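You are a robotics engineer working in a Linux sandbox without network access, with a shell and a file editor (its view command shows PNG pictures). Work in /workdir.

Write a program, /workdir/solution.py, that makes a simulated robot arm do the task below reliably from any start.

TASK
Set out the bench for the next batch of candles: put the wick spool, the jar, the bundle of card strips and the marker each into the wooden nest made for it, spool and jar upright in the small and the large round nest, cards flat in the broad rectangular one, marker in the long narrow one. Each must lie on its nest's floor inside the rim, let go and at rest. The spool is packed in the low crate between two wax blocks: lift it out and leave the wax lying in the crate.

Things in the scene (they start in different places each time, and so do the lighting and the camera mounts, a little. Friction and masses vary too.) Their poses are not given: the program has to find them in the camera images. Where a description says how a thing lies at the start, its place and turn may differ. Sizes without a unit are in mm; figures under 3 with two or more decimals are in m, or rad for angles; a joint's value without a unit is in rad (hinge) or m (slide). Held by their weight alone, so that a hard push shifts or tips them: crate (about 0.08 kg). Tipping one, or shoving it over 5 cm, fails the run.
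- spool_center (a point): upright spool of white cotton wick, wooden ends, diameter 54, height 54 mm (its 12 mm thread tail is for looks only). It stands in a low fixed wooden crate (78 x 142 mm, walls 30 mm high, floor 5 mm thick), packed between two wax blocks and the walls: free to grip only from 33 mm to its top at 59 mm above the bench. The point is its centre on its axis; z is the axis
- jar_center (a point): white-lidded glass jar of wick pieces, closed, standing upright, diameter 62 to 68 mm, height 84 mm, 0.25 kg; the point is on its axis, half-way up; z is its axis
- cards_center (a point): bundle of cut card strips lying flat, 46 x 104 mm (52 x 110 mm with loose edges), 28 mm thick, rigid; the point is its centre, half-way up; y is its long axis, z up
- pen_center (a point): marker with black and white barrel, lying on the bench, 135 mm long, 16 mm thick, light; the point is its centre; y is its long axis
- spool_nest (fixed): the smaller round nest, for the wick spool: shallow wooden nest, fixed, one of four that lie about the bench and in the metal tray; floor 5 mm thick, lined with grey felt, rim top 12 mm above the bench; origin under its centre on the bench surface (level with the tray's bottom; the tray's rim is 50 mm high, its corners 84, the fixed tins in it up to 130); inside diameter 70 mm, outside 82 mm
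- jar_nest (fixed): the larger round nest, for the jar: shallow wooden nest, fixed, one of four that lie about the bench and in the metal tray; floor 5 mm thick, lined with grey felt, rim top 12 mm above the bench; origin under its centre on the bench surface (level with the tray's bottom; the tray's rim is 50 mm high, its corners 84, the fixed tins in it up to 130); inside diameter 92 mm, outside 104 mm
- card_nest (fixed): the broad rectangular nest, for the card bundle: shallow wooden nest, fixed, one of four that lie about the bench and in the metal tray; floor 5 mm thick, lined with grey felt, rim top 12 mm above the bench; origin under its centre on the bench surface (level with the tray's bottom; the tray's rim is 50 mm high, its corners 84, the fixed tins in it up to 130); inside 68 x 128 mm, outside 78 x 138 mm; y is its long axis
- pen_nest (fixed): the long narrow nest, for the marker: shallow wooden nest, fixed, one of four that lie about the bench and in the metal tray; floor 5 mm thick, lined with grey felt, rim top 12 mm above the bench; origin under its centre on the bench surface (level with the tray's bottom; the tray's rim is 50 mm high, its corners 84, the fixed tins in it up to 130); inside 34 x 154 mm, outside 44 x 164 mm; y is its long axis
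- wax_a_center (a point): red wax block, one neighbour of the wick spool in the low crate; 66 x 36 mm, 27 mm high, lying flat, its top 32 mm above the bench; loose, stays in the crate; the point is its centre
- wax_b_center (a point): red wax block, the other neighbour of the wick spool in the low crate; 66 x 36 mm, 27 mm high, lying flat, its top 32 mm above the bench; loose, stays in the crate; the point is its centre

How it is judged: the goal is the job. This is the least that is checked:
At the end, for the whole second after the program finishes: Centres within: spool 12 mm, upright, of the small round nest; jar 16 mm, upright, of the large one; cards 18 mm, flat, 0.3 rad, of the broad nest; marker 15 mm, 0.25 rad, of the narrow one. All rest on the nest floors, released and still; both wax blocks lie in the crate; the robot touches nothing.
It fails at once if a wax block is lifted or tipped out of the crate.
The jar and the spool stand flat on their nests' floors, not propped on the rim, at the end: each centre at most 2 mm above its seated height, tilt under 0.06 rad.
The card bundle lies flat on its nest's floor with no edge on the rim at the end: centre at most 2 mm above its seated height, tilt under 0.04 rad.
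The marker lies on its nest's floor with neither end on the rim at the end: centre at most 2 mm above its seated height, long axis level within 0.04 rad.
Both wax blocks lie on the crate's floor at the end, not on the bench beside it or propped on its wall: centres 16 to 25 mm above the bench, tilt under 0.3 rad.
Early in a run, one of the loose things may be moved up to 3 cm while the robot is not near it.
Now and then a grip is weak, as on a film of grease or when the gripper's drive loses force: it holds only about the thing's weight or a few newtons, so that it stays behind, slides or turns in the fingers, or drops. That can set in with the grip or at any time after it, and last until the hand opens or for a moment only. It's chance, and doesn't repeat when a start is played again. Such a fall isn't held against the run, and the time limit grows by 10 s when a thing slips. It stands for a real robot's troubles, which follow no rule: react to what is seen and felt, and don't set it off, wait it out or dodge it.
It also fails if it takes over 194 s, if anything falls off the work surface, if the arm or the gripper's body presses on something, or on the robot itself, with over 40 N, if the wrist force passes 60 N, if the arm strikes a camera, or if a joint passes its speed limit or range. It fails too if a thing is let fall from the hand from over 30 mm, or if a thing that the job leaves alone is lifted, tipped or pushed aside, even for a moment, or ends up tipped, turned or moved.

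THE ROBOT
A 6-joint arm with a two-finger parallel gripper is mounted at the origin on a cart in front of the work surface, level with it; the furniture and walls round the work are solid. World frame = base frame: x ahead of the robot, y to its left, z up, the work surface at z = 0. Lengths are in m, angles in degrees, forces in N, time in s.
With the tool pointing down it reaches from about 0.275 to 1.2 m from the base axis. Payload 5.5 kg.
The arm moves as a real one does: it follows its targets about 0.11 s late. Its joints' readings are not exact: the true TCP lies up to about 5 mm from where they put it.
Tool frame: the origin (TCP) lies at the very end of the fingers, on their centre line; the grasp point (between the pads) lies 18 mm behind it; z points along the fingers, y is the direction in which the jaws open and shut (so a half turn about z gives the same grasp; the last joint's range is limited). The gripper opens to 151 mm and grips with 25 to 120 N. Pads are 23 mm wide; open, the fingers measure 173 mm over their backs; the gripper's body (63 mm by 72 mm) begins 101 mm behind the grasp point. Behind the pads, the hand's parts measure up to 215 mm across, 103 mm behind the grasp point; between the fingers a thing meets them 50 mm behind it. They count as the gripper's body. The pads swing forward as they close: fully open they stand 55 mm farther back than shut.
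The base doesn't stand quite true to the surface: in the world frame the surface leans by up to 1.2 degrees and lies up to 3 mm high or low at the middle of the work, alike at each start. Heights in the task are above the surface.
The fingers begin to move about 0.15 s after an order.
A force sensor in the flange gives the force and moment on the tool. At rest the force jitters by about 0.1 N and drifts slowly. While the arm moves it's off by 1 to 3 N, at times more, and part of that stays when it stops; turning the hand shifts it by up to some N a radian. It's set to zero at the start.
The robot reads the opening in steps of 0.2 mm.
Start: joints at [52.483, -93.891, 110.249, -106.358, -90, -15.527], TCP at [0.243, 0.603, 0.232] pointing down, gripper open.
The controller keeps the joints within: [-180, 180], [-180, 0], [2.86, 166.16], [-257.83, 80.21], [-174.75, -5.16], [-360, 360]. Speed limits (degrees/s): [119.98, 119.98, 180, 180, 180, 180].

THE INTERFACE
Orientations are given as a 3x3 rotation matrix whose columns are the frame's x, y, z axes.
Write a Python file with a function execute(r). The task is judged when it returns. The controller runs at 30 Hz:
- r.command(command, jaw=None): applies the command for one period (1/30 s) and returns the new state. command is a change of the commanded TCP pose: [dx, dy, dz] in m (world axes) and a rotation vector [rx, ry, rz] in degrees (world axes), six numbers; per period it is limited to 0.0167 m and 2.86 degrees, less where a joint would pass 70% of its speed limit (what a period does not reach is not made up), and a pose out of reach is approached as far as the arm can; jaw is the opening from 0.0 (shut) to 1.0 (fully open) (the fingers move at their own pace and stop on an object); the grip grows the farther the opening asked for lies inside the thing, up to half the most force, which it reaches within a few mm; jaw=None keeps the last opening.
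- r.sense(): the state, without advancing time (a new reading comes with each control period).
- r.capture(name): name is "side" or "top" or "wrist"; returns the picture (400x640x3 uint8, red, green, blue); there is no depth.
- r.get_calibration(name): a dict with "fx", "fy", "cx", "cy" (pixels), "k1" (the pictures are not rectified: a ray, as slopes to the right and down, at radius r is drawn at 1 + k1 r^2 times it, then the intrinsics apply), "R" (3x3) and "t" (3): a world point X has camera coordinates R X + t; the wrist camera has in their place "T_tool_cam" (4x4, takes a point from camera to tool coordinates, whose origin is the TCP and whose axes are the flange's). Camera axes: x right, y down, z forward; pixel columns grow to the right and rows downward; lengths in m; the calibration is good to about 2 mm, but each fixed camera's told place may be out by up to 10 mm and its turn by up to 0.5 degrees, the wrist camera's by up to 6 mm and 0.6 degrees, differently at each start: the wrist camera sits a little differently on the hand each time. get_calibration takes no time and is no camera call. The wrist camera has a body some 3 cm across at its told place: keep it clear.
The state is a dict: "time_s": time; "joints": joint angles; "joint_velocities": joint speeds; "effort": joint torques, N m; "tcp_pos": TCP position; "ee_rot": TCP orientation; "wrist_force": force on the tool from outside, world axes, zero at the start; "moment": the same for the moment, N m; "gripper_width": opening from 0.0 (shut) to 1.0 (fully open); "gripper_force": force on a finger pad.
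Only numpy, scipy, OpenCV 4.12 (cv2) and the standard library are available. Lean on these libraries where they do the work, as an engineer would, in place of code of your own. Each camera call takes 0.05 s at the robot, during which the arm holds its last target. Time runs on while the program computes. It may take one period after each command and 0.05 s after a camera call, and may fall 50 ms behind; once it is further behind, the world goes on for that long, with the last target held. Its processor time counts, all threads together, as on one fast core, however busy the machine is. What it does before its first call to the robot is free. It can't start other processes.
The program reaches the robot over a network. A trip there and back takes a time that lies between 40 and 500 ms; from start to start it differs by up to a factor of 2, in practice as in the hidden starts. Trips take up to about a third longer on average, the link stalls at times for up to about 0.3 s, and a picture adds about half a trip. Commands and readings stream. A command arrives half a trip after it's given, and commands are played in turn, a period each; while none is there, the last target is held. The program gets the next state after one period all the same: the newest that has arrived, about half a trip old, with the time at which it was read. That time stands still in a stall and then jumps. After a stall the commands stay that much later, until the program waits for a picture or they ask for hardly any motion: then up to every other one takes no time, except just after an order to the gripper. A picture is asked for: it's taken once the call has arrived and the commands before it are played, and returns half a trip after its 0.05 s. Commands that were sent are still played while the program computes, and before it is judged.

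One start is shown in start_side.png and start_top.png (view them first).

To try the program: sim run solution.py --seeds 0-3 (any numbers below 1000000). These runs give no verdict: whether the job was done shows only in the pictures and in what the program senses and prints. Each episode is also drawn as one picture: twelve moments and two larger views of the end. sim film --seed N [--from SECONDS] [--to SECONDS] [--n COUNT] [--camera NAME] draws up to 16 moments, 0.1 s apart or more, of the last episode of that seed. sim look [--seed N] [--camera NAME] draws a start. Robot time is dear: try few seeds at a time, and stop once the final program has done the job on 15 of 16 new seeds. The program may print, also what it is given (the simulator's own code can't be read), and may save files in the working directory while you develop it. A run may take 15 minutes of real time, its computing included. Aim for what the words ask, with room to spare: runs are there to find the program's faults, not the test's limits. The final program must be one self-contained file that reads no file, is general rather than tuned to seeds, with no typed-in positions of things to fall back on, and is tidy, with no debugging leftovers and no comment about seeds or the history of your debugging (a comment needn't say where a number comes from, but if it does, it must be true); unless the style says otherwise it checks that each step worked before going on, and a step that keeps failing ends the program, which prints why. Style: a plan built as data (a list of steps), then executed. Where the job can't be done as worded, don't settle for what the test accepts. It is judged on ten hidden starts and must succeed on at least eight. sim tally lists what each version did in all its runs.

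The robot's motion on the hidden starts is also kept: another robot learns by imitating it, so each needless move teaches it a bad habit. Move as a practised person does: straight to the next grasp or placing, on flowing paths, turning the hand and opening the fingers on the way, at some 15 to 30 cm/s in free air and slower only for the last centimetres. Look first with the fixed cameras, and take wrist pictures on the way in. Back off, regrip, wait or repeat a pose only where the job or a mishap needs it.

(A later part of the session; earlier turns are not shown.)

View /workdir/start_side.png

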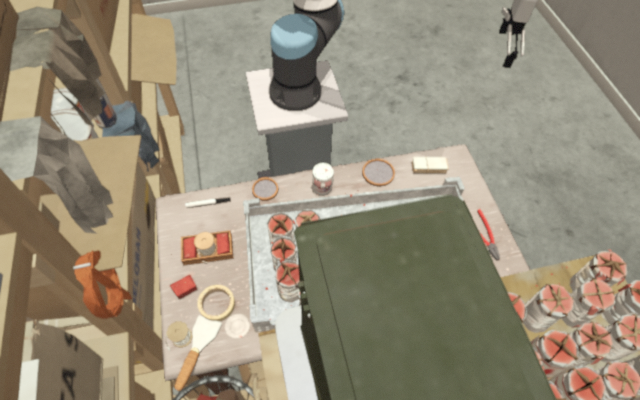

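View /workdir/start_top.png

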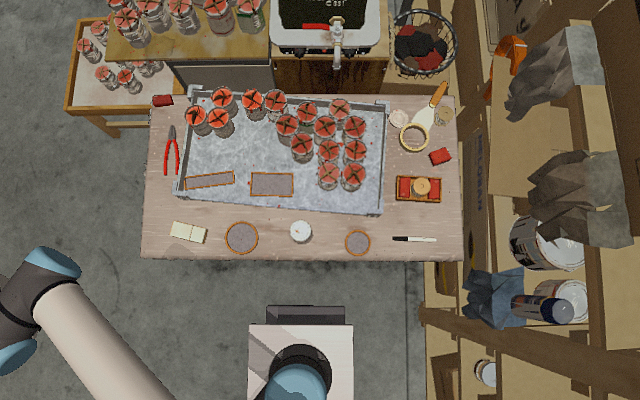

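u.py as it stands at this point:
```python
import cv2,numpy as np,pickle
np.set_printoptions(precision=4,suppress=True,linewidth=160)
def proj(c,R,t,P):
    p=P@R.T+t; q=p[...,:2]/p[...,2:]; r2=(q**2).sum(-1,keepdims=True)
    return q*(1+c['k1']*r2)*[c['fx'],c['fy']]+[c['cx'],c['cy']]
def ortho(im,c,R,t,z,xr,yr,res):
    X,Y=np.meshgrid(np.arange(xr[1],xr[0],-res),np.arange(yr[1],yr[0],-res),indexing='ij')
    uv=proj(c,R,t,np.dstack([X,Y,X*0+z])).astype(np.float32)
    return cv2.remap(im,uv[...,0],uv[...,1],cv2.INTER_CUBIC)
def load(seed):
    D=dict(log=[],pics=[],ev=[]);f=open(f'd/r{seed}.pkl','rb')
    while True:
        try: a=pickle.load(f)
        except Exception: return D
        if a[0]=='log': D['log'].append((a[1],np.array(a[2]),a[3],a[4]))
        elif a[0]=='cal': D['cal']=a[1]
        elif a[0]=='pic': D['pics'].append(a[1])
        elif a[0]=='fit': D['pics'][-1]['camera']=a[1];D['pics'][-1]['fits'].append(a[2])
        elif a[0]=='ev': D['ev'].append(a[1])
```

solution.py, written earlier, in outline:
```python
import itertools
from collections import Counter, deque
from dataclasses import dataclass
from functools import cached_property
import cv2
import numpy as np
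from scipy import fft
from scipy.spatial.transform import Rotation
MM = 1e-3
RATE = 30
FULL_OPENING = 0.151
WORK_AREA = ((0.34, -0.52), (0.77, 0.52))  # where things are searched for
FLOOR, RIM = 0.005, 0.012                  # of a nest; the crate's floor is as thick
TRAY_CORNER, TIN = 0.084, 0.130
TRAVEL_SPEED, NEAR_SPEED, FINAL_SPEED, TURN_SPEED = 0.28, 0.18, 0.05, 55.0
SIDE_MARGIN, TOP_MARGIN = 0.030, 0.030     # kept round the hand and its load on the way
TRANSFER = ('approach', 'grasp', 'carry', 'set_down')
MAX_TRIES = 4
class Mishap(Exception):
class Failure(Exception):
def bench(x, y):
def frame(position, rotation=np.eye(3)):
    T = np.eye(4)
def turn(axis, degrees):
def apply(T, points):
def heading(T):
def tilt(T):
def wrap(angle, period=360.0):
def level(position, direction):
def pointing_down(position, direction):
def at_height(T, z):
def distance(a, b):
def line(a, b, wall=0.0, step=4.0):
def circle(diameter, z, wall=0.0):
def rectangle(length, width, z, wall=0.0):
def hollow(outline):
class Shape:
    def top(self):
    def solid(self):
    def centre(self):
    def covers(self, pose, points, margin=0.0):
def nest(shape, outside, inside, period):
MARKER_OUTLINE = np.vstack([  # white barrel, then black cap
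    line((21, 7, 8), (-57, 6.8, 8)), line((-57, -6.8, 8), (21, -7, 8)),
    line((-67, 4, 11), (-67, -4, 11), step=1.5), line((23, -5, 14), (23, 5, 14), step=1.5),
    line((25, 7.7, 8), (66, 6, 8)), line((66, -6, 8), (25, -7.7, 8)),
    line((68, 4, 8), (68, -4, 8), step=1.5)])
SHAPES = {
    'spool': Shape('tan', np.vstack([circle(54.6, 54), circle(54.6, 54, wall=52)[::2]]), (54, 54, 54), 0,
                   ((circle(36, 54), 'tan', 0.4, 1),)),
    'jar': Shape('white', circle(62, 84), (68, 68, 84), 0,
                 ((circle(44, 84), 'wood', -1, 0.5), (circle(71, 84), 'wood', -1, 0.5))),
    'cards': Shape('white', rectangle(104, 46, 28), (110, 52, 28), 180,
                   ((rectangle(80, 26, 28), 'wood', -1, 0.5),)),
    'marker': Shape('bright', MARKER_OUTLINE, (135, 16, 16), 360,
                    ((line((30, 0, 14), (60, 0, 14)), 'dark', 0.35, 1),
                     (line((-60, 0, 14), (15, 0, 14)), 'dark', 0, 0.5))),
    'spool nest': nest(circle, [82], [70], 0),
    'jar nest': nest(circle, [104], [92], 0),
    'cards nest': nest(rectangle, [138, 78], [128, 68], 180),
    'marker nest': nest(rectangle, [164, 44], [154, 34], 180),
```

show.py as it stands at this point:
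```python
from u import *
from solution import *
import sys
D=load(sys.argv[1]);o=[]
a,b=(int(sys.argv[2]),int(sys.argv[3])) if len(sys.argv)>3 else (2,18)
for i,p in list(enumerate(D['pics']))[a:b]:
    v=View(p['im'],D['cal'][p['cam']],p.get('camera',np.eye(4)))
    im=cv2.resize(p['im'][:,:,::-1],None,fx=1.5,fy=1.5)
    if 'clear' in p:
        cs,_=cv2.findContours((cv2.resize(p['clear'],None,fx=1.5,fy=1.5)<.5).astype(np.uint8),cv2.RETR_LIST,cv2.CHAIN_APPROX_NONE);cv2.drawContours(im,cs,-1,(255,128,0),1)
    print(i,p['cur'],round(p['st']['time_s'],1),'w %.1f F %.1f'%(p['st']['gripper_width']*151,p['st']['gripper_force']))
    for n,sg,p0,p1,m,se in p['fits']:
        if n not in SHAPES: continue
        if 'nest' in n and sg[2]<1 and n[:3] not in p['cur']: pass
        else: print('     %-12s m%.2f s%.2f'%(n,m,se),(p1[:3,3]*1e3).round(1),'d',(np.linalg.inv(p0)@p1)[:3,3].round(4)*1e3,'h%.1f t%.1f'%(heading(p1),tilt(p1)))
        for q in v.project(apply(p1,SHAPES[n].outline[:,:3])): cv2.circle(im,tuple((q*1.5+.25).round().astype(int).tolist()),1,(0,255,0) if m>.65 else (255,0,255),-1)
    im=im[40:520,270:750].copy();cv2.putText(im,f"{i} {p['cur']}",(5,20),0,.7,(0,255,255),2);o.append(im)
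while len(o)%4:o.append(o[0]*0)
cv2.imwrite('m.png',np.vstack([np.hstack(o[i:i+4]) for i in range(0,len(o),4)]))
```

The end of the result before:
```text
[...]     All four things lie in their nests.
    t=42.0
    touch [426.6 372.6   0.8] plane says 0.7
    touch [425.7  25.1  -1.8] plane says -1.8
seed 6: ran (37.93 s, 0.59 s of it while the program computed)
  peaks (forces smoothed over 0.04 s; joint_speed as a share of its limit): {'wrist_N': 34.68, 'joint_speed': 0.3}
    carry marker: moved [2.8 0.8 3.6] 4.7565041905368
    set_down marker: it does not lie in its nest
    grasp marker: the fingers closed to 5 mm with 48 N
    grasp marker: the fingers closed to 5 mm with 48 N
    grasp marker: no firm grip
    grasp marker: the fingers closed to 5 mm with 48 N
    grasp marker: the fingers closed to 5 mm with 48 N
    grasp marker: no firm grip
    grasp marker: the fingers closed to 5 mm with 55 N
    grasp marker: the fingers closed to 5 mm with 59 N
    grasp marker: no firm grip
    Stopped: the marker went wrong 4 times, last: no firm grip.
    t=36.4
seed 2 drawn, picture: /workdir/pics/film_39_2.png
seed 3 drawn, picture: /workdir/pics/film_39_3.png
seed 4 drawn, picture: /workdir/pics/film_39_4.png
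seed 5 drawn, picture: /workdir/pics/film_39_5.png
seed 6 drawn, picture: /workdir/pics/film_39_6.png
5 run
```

```bash
cd /workdir; cat > show.py <<'E'
from u import *
from solution import *
import sys
o=[]
for arg in sys.argv[1:]:
  seed,rng=arg.split(':');D=load(seed);ids=[]
  for r in rng.split(','):
      a=r.split('-');ids+=range(int(a[0]),int(a[-1])+1)
  for i in ids:
    if i>=len(D['pics']): break
    p=D['pics'][i]
    v=View(p['im'],D['cal'][p['cam']],p.get('camera',np.eye(4)))
    im=cv2.resize(p['im'][:,:,::-1],None,fx=1.5,fy=1.5)
    print(seed,i,p['cur'],round(p['st']['time_s'],1),'w %.1f F %.1f'%(p['st']['gripper_width']*151,p['st']['gripper_force']))
    F=p['fits'];best={}
    for f in F:
        if f[0] in SHAPES and (f[0] not in best or f[4]*min(f[5],.4)>best[f[0]][4]*min(best[f[0]][5],.4)): best[f[0]]=f
    for k,f in enumerate(F):
        n,sg,p0,p1,m,se=f
        if n not in SHAPES or len(F)>5 and k>0 and f is not best[n]: continue
        print('     %-12s m%.2f s%.2f'%(n,m,se),(p1[:3,3]*1e3).round(1),'d',(np.linalg.inv(p0)@p1)[:3,3].round(4)*1e3,'h%.1f t%.1f'%(heading(p1),tilt(p1)))
        if f is best[n]:
          for q in v.project(apply(p1,SHAPES[n].outline[:,:3])): cv2.circle(im,tuple((q*1.5+.25).round().astype(int).tolist()),1,(0,255,0) if m>.65 else (255,0,255),-1)
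    im=im[40:520,270:750].copy();cv2.putText(im,f"{seed}:{i} {p['cur']}",(5,20),0,.7,(0,255,255),2);o.append(im)
while len(o)%4:o.append(o[0]*0)
cv2.imwrite('m.png',np.vstack([np.hstack(o[i:i+4]) for i in range(0,len(o),4)]))
E
python3 show.py 3:2-9 6:5-12
```

View /workdir/m.png

```text
3 2 approach jar 3.3 w 90.1 F 0.0
     jar          m0.48 s1.00 [420.2 355.8   0.6] d [ 1.7 -0.7  0. ] h-0.0 t0.0
     jar          m0.32 s0.58 [440.4 302.7   0.2] d [1.8 0.2 0. ] h-0.0 t0.0
     jar          m0.21 s0.67 [461.2 305.1   0.2] d [ 0.6  0.6 -0. ] h0.0 t0.0
3 3 find jar 4.4 w 90.1 F 0.0
     jar          m0.98 s1.00 [419.3 352.8  -1.8] d [ 0.7 -0.7 -6.4] h0.0 t0.2
     jar          m1.00 s1.00 [549.5 318.7  39.1] d [-13.1  10.1  34.9] h0.0 t0.7
3 4 approach jar 5.7 w 90.1 F 0.0
     jar          m0.82 s0.88 [401.3 352.2   6.8] d [ 0.8 -5.9  2.3] h0.0 t4.4
     jar nest     m0.83 s1.00 [609.5 283.8  -0. ] d [ 1.2 -1.3 -0.1] h0.0 t0.0
3 5 carry jar 9.2 w 61.5 F 64.7
     jar          m0.62 s0.50 [609.  283.1  80.7] d [-0.8  0.3 -0.8] h68.0 t2.7
     jar          m0.69 s0.45 [607.4 279.1  77.8] d [-5.2  0.2  8.3] h68.0 t4.9
     jar nest     m0.90 s0.64 [609.1 283.1  -0.1] d [-0.5 -0.7 -0.1] h0.0 t0.0
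3 6 set_down jar 11.6 w 75.5 F 0.0
     jar          m0.70 s0.52 [592.6 265.4   4.9] d [-1.8 -0.3  0. ] h68.0 t0.0
3 7 find jar 13.2 w 90.1 F 0.0
     jar          m0.89 s1.00 [606.4 292.2  39.3] d [-1.2 -0.2 35.2] h0.0 t1.7
3 8 find jar 15.9 w 90.1 F 0.0
     jar          m0.62 s1.00 [578.4 269.1   6.2] d [1.4 0.1 2.3] h-0.0 t1.8
     jar          m0.84 s1.00 [ 765.2 -299.2    6. ] d [ -3.8   4.8 -14.8] h0.3 t9.3
3 9 approach jar 20.6 w 90.1 F 0.0
     jar          m0.53 s0.86 [ 751.8 -319.3   -2.6] d [ 5.6  1.9 -2.3] h-0.1 t6.3
6 5 approach marker 10.9 w 34.1 F 0.0
     marker       m0.93 s0.88 [434.5  -7.5  -2.1] d [ 0.8 -0.5 -0. ] h107.2 t0.0
     cards nest   m0.89 s0.92 [579.8  48.9  -1.8] d [-0.3 -0.8 -0.2] h95.8 t0.0
6 6 carry marker 14.3 w 9.1 F 62.3
     marker       m1.00 s0.55 [ 413.3 -182.3   86.5] d [3.3 0.8 3.6] h97.0 t4.8
     marker       m0.83 s0.55 [ 414.5 -185.    82.9] d [ 0.6  0.  -0. ] h96.7 t0.0
     marker nest  m0.98 s0.43 [ 410.1 -185.1   -3.3] d [-1.5  0.6 -0. ] h96.7 t0.0
6 7 set_down marker 16.2 w 23.2 F 0.0
     marker       m0.51 s0.84 [ 414.9 -187.7    1.7] d [-0.8 -0.7  0. ] h100.5 t0.0
     marker       m0.20 s0.78 [ 416.1 -198.3    1.6] d [ 0.8 -0.1  0. ] h100.7 t0.0
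6 8 find marker 17.9 w 90.1 F 0.0
     marker       m0.86 s1.00 [ 411.6 -187.8   11.7] d [ 0.4  1.5 11.1] h97.5 t1.8
6 9 approach marker 19.4 w 34.1 F 0.0
     marker       m0.97 s0.97 [ 411.9 -186.3    8. ] d [2.7 1.5 7.4] h97.3 t1.2
     marker       m0.99 s0.97 [ 411.8 -186.2    8.5] d [ -3.4  -0.9 -13.2] h97.3 t1.5
6 10 find marker 24.8 w 90.1 F 0.0
     marker       m0.95 s1.00 [ 411.1 -189.     9. ] d [0.3 0.7 8.3] h97.8 t0.7
6 11 approach marker 26.2 w 34.1 F 0.0
     marker       m0.99 s0.97 [ 411.2 -187.3    8.4] d [2.9 1.6 7.8] h97.5 t1.5
6 12 find marker 31.5 w 90.1 F 0.0
     marker       m0.96 s1.00 [ 410.7 -190.     7.4] d [0.3 0.5 6.8] h98.1 t0.3
```

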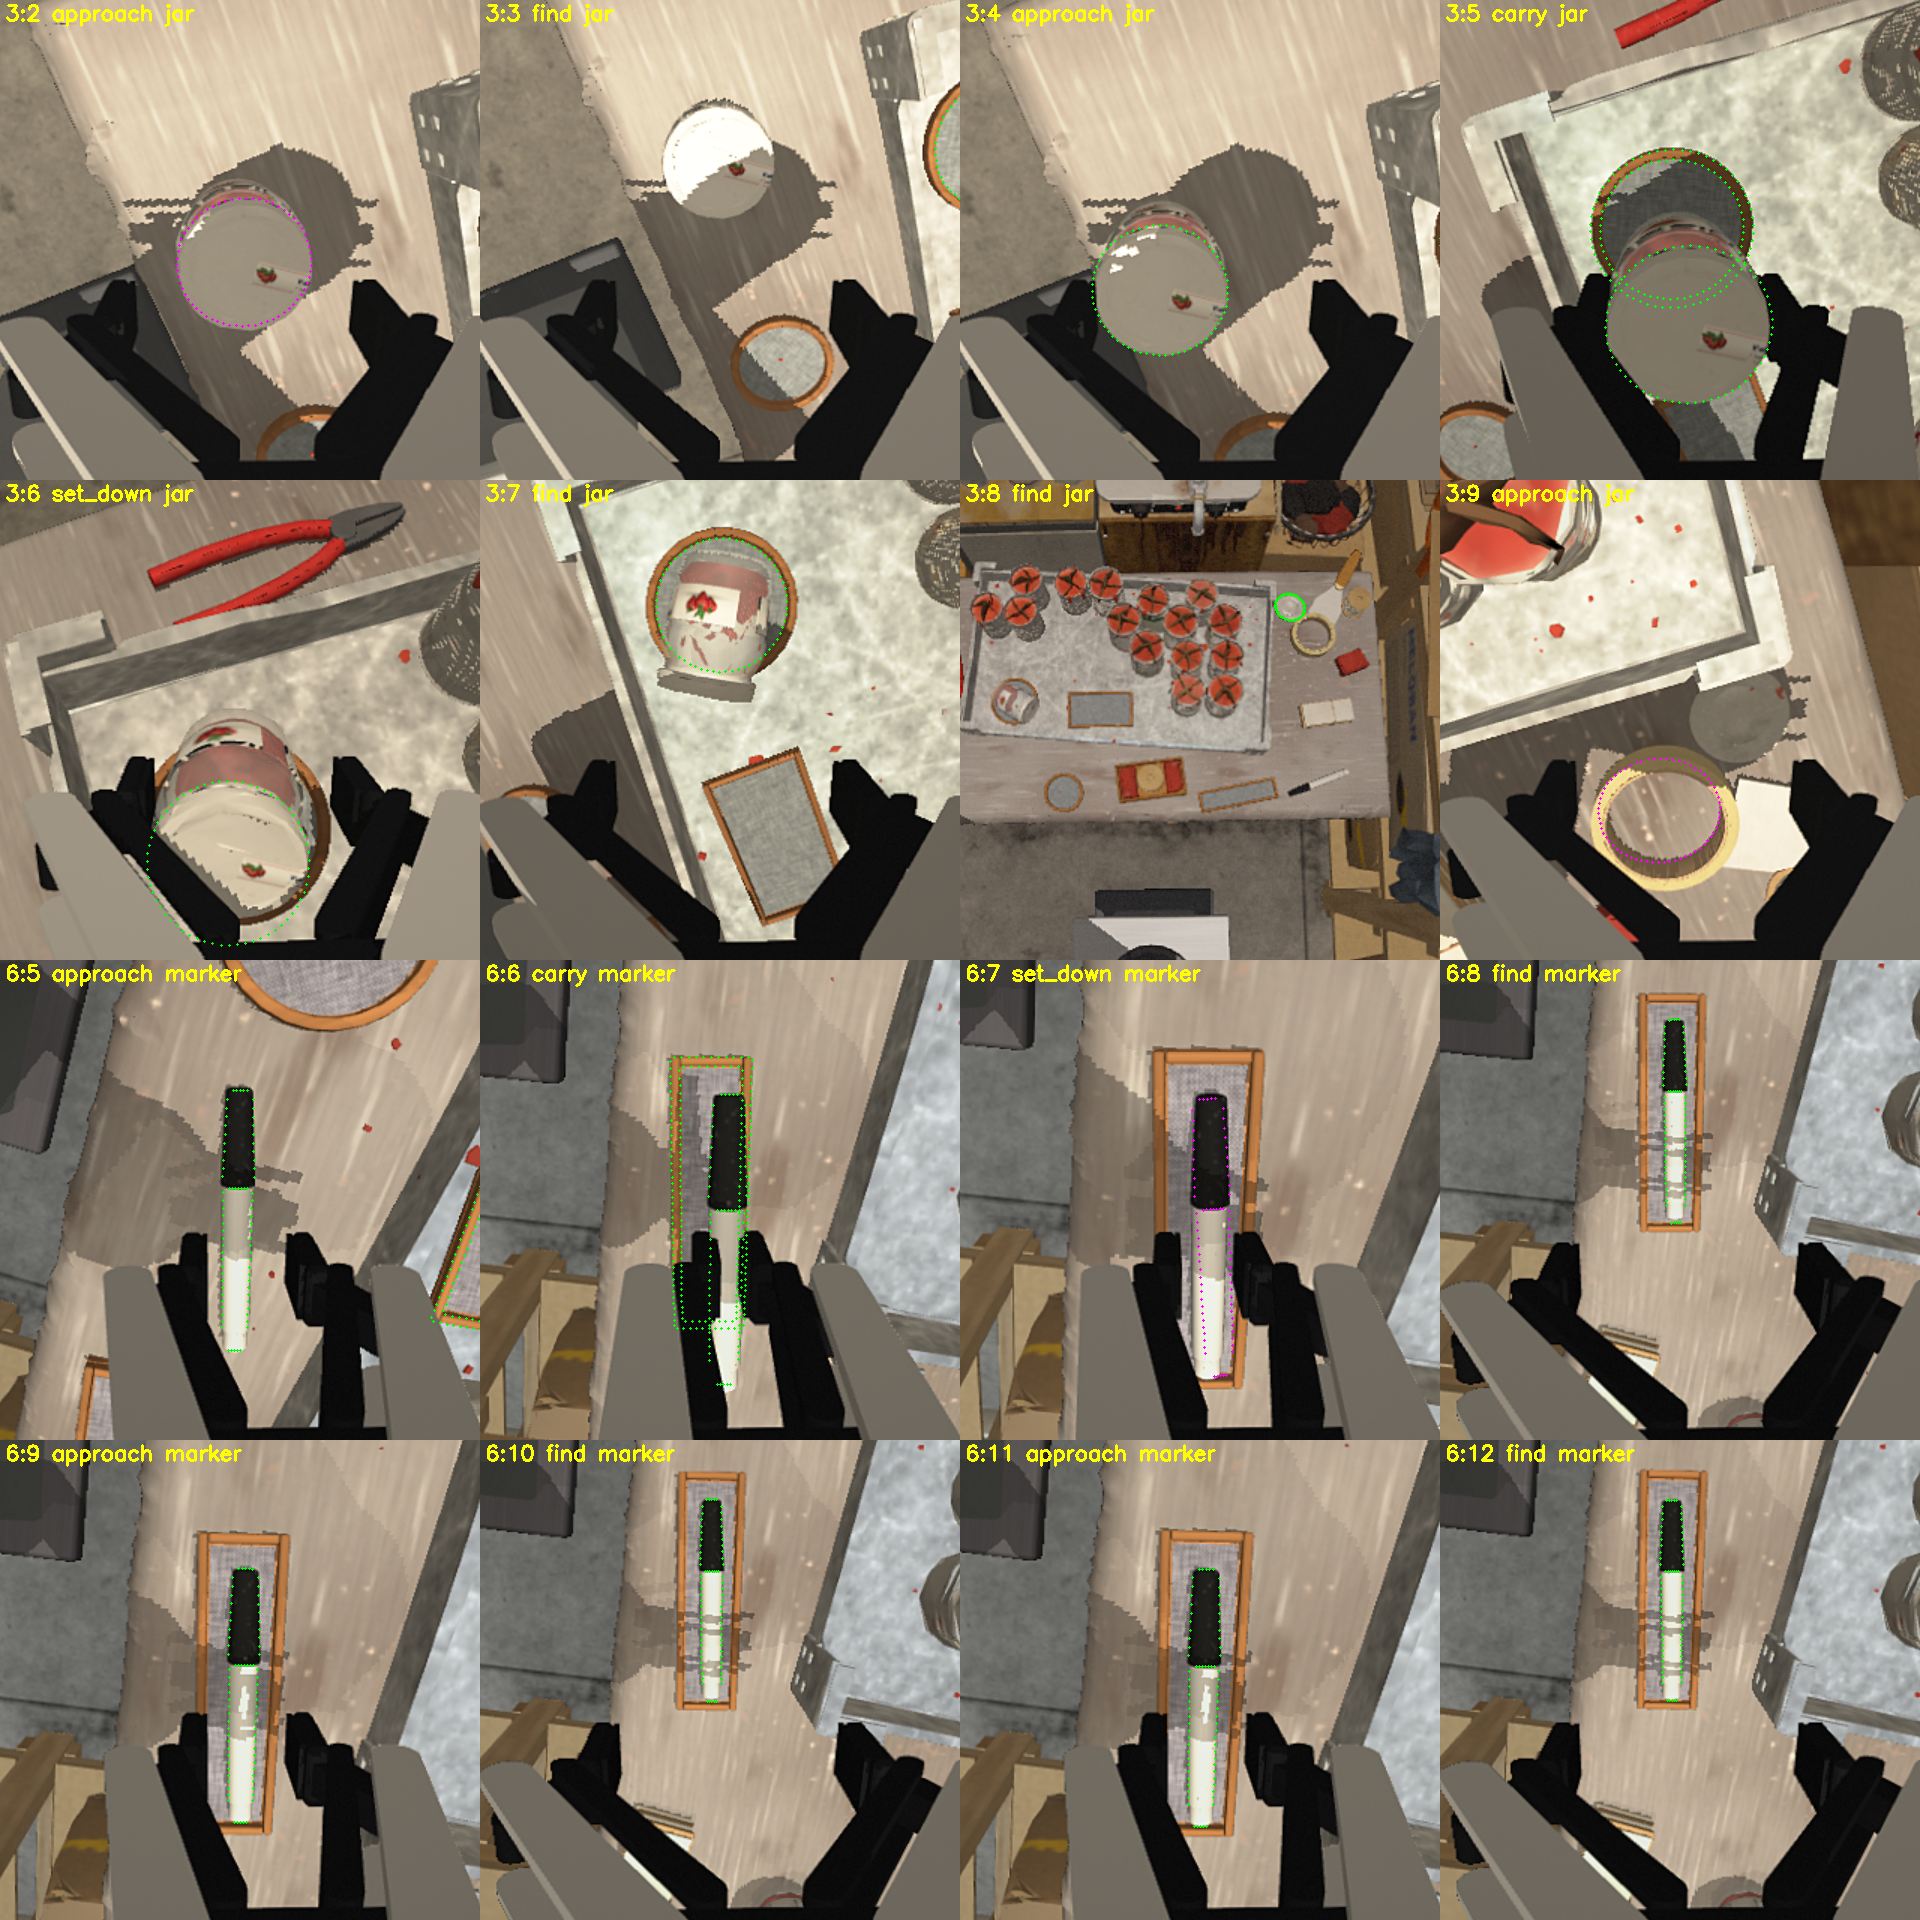

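```bash
cd /workdir; cat > t8.py <<'E'
from u import *
from solution import *
J=[];M=[];C=[]
def orth(p,D,T,z,a,b,res):
    v=View(p['im'],D['cal']['wrist'],p['camera'])
    x,y=np.meshgrid(np.arange(-a,a,res),np.arange(b,-b,-res))
    w=cv2.remap(p['im'],v.project(apply(T,np.dstack([x,y,0*x+z]))).astype(np.float32),None,cv2.INTER_CUBIC)
    return w[:,:,::-1].copy()
for seed in (2,3,4,5,6):
    D=load(seed)
    for i,p in enumerate(D['pics']):
        if p['cam']!='wrist' or not p['fits'] or p['cur'][:4] in('find',''): continue
        n,sg,p0,p1,m,se=p['fits'][0]
        if len(p['fits'])>5 and 'app' in p['cur']: continue
        if 'carry' in p['cur']: p1=p0
        if n=='jar' and (seed,i) not in((3,6),):
            T=level(p1[:3,3],heading(p['camera']));w=orth(p,D,T,.082,.045,.045,.0002)
            for r in (31,33): 
                for a in np.arange(0,6.28,.1): cv2.circle(w,(int(225+r*5*np.cos(a)),int(225+r*5*np.sin(a))),0,(0,255,0),-1)
            cv2.putText(w,f"{seed}:{i} {p['cur']} {m:.2f}",(5,20),0,.6,(0,255,255),2);J.append(w)
        if n=='marker':
            w=orth(p,D,p1,.008,.075,.012,.0001666)
            for x in range(-70,71,5): w[::6,int(450+6*x)]=(0,255,0) if x%10==0 else (255,0,0)
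            for y in (-8,-6,0,6,8): w[72+6*y,::6]=(0,255,0)
            cv2.putText(w,f"{seed}:{i} {p['cur']}",(5,14),0,.5,(0,255,255),1);M.append(w[:144,:900])
while len(J)%4:J.append(J[0]*0)
if len(M)%2:M.append(M[0]*0)
cv2.imwrite('m.png',np.vstack([np.hstack(J[i:i+4]) for i in range(0,len(J),4)]))
cv2.imwrite('m2.png',np.vstack([np.hstack(M[i:i+2]) for i in range(0,len(M),2)]))
E
python3 t8.py
```

View /workdir/m.png

View /workdir/m2.png

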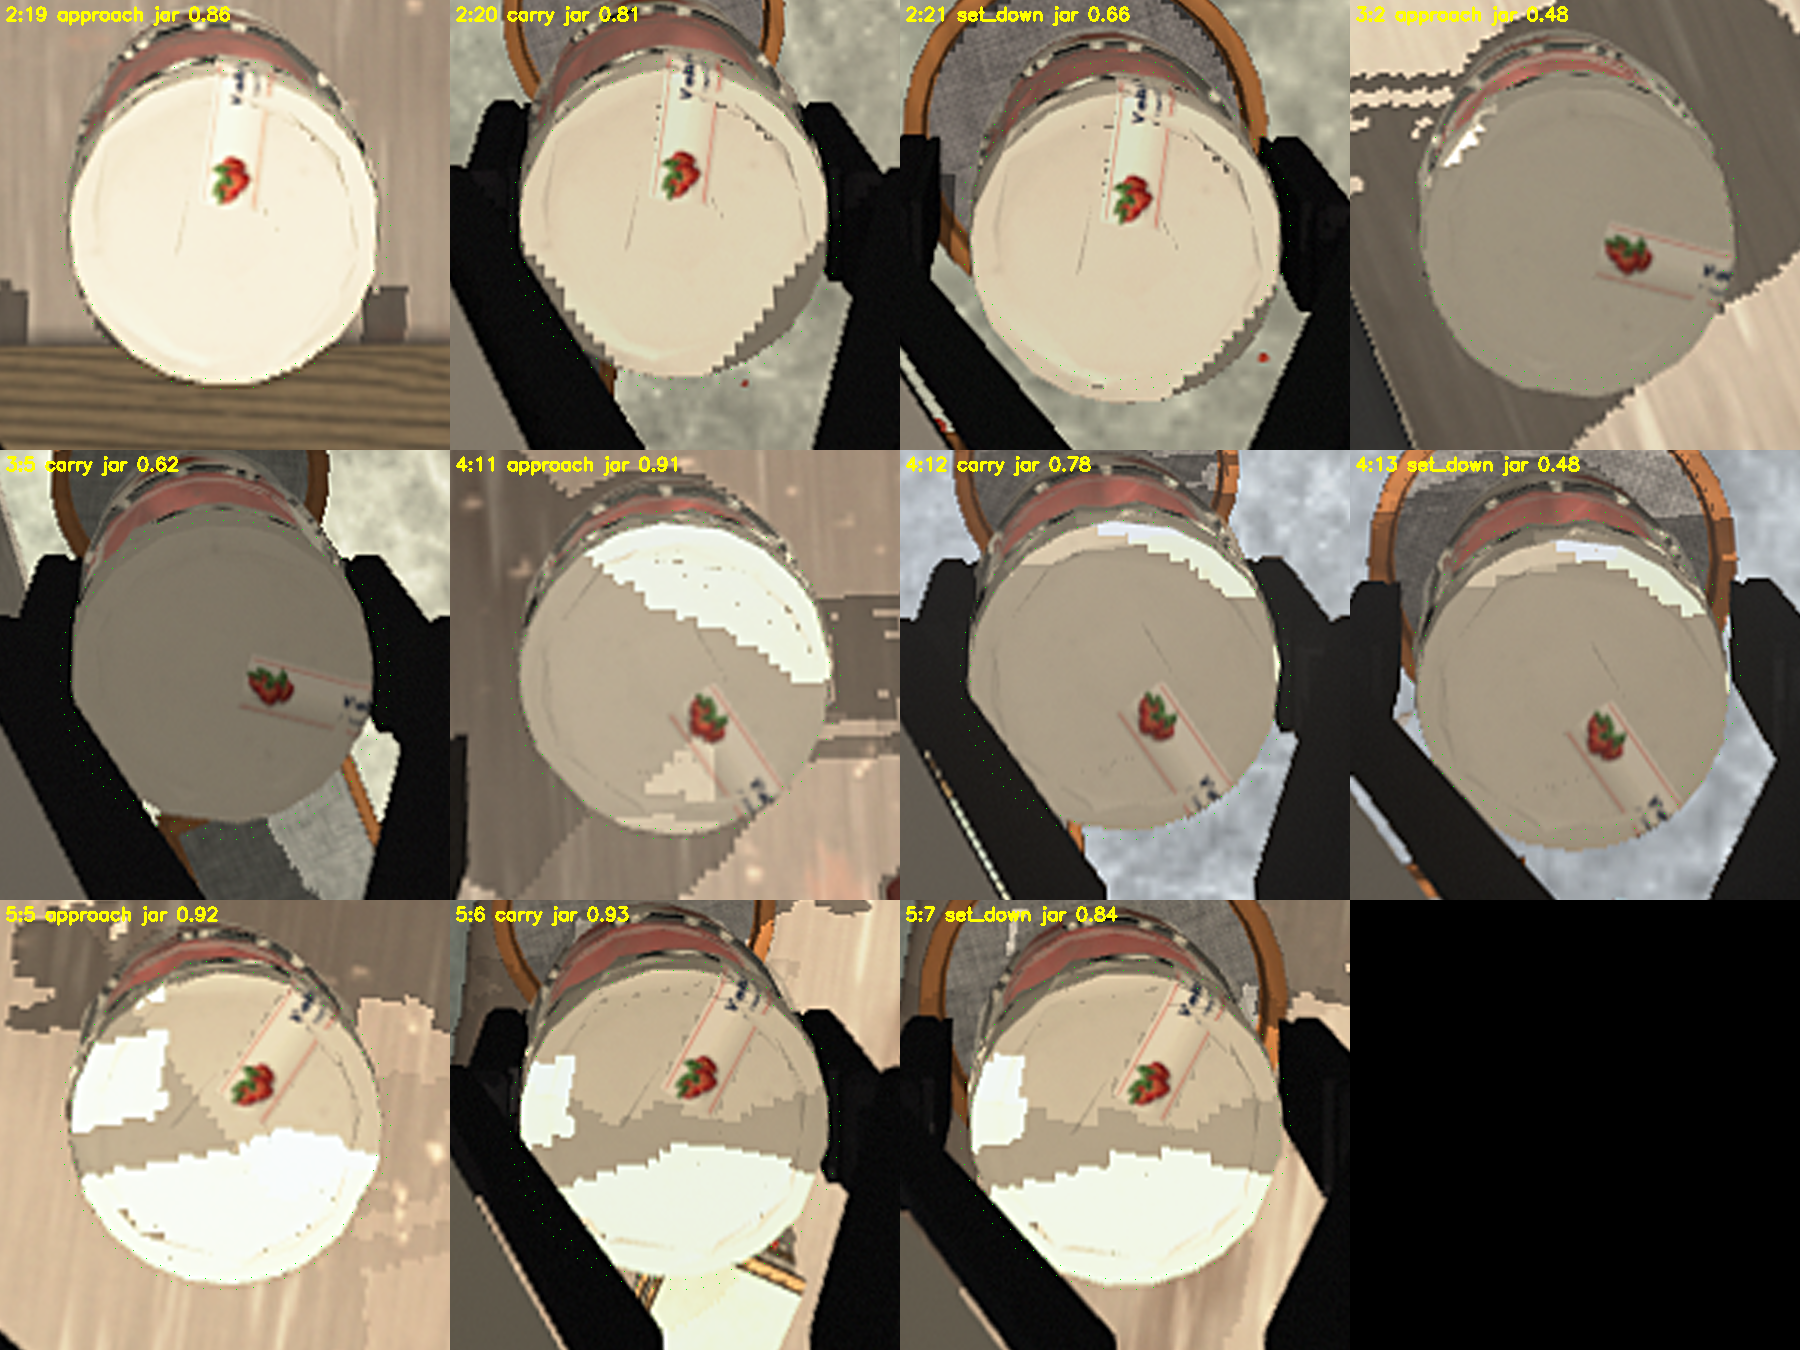

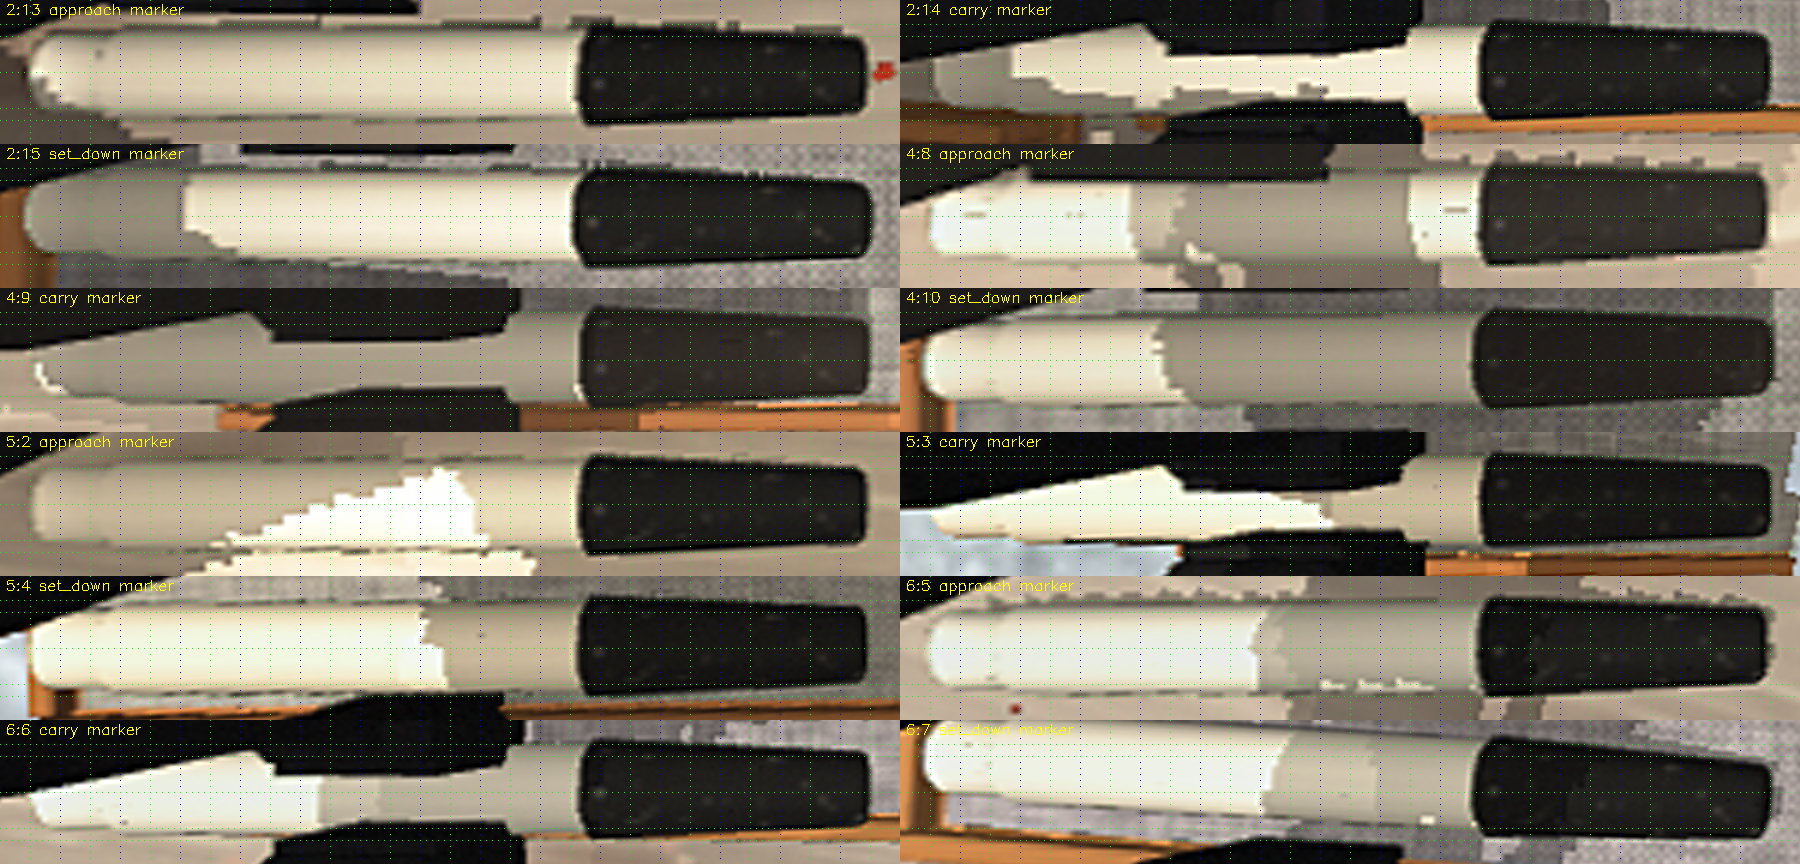

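```bash
cd /workdir; cat > peaks.py <<'E'
from u import *
import sys,itertools
for seed in sys.argv[1:]:
    D=load(seed);out=[]
    for cur,g in itertools.groupby(D['log'],key=lambda l:l[0]):
        g=list(g);f=[np.linalg.norm(l[3]['wrist_force']) for l in g];k=int(np.argmax(f))
        if f[k]>14: out.append('%s %.1fs %s'%(cur,g[k][3]['time_s'],g[k][3]['wrist_force'].round(0)))
        if cur[:4] in('carr','set_'):
            w=[l for l in g if l[3]['gripper_force']<12 and l[2]*151<l[3]['gripper_width']*151-1.5]
            if len(w)>1: out.append('WEAK %s %.1f-%.1f'%(cur,w[0][3]['time_s'],w[-1][3]['time_s']))
    print(seed,out)
E
python3 peaks.py 2 3 4 5 6; python3 show.py 2:2-9 5:9-13 4:13-15
```

View /workdir/m.png

```text
2 ['grasp cards 4.4s [-8. -3. 35.]', 'grasp cards 12.5s [-5.  0. 34.]', 'grasp marker 25.5s [-4.  5. 24.]', 'grasp spool 32.2s [-4.  6. 27.]', 'set_down jar 47.1s [-11.  -1.  58.]', 'after 55.3s [-9.  7. 23.]']
3 []
4 ['grasp spool 4.7s [-3. -4. 27.]', 'grasp cards 13.1s [-3.  5. 32.]', 'grasp marker 21.4s [-2.  2. 21.]']
5 ['grasp marker 4.5s [-8. -7. 29.]', 'carry marker 4.6s [-4. -4. 15.]', 'grasp jar 13.2s [-11.   7.  40.]', 'grasp cards 21.4s [ 1.  0. 15.]', 'grasp cards 29.0s [ 0.  1. 15.]', 'after 55.4s [-12.   3.  25.]']
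6 ['grasp marker 12.4s [-6.  3. 16.]', 'carry marker 12.7s [-6.  3. 16.]', 'grasp marker 20.9s [-7.  7. 26.]', 'grasp marker 27.6s [-7.  7. 24.]', 'grasp marker 34.3s [-7. 11. 40.]']
2 2 approach cards 3.1 w 69.9 F 0.0
     cards        m0.84 s1.00 [453.2 398.6   0.9] d [-0.7  0.4  0. ] h82.1 t0.0
2 3 carry cards 6.8 w 43.8 F 61.7
     cards        m0.85 s0.54 [593.1 106.7  80. ] d [ 0.3 -0.  -0.2] h83.6 t0.6
     cards        m0.83 s0.54 [593.1 106.3  80.3] d [-0.1 -0.  -0. ] h83.6 t0.0
     spool nest   m0.75 s1.00 [445.8 162.2  -1.1] d [-1.4 -0.7 -0.2] h-0.0 t0.0
     cards nest   m0.93 s0.40 [586.7  98.7  -1.3] d [-0.9 -1.1 -0. ] h83.7 t0.0
2 4 set_down cards 8.6 w 57.8 F 0.0
     cards        m0.78 s0.89 [588.2 113.5   3.8] d [0.7 0.6 0. ] h83.7 t0.0
2 5 find cards 9.9 w 90.1 F 0.0
     cards        m1.00 s1.00 [584.4  96.4   4.2] d [-2.5  3.5  1.5] h83.5 t5.3
2 6 approach cards 11.2 w 69.9 F 0.0
     cards        m1.00 s1.00 [586.7  97.5   4.2] d [-0.9 -0.4  1.5] h83.6 t1.7
2 7 carry cards 13.7 w 43.8 F 61.8
     cards        m0.88 s0.54 [586.7  99.3  80.2] d [ 0.5  0.  -0. ] h83.6 t0.2
     cards        m0.93 s0.54 [586.8  99.2  80.2] d [ 0.4  0.  -0. ] h83.7 t0.0
     cards nest   m0.89 s0.37 [585.8  99.   -1.3] d [-1.8  0.7 -0. ] h83.5 t0.0
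2 8 set_down cards 15.4 w 57.8 F 0.0
     cards        m0.77 s0.87 [587.1 111.4   3.9] d [ 0.4 -1.3  0.1] h83.5 t0.0
2 9 find cards 16.8 w 90.1 F 0.0
     cards        m1.00 s1.00 [583.1  97.2   5.8] d [0.4 4.  3.1] h83.3 t6.1
5 9 carry cards 23.3 w 43.8 F 61.7
     cards        m0.93 s0.59 [ 409.8 -170.6   79.4] d [-0.2  0.2  1.1] h84.8 t1.6
     cards        m0.80 s0.58 [ 410.1 -169.9   78.3] d [0.6 0.  0. ] h85.0 t0.0
     cards nest   m0.99 s0.43 [ 407.1 -169.8   -3.2] d [-1.3 -1.1 -0. ] h85.3 t0.0
5 10 set_down cards 25.0 w 57.8 F 0.0
     cards        m0.51 s0.83 [ 405.8 -171.9    1.8] d [-0.1 -0.7  0. ] h87.3 t0.0
     cards        m0.75 s0.89 [ 407.9 -157.1    1.9] d [ 0.8 -2.9  0. ] h85.4 t0.0
5 11 find cards 26.4 w 90.1 F 0.0
     cards        m0.97 s1.00 [ 404.  -171.7    4.5] d [0.3 1.  3.7] h85.4 t5.3
5 12 approach cards 27.7 w 69.9 F 0.0
     cards        m0.92 s0.95 [ 406.4 -171.6    3. ] d [-2.   2.6  2.2] h85.3 t3.0
5 13 carry cards 30.2 w 43.8 F 61.7
     cards        m0.97 s0.49 [ 407.3 -168.8   77.6] d [ 1.  -0.1 -0.7] h85.4 t1.0
     cards        m0.97 s0.46 [ 407.1 -169.3   78.3] d [ 0.5 -0.   0. ] h85.3 t0.0
     cards nest   m1.00 s0.35 [ 406.7 -169.3   -3.3] d [ 0.5  0.4 -0. ] h85.3 t0.0
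4 13 set_down jar 34.4 w 76.3 F 0.0
     jar          m0.48 s0.69 [642.3 286.1   5.1] d [-1.5  0.2  0. ] h86.5 t0.0
4 14 find jar 35.7 w 90.1 F 0.0
     jar          m0.77 s1.00 [639.8 293.4  41.1] d [ 0.2  0.8 36.9] h0.0 t3.3
4 15 find jar 38.6 w 90.1 F 0.0
     jar          m0.97 s1.00 [627.1 286.7   0.8] d [-0.9  2.7 -3.2] h0.0 t2.1
     jar          m0.98 s1.00 [628.9 285.6   5.1] d [ 1.8 -1.1 -0. ] h0.0 t0.0
```

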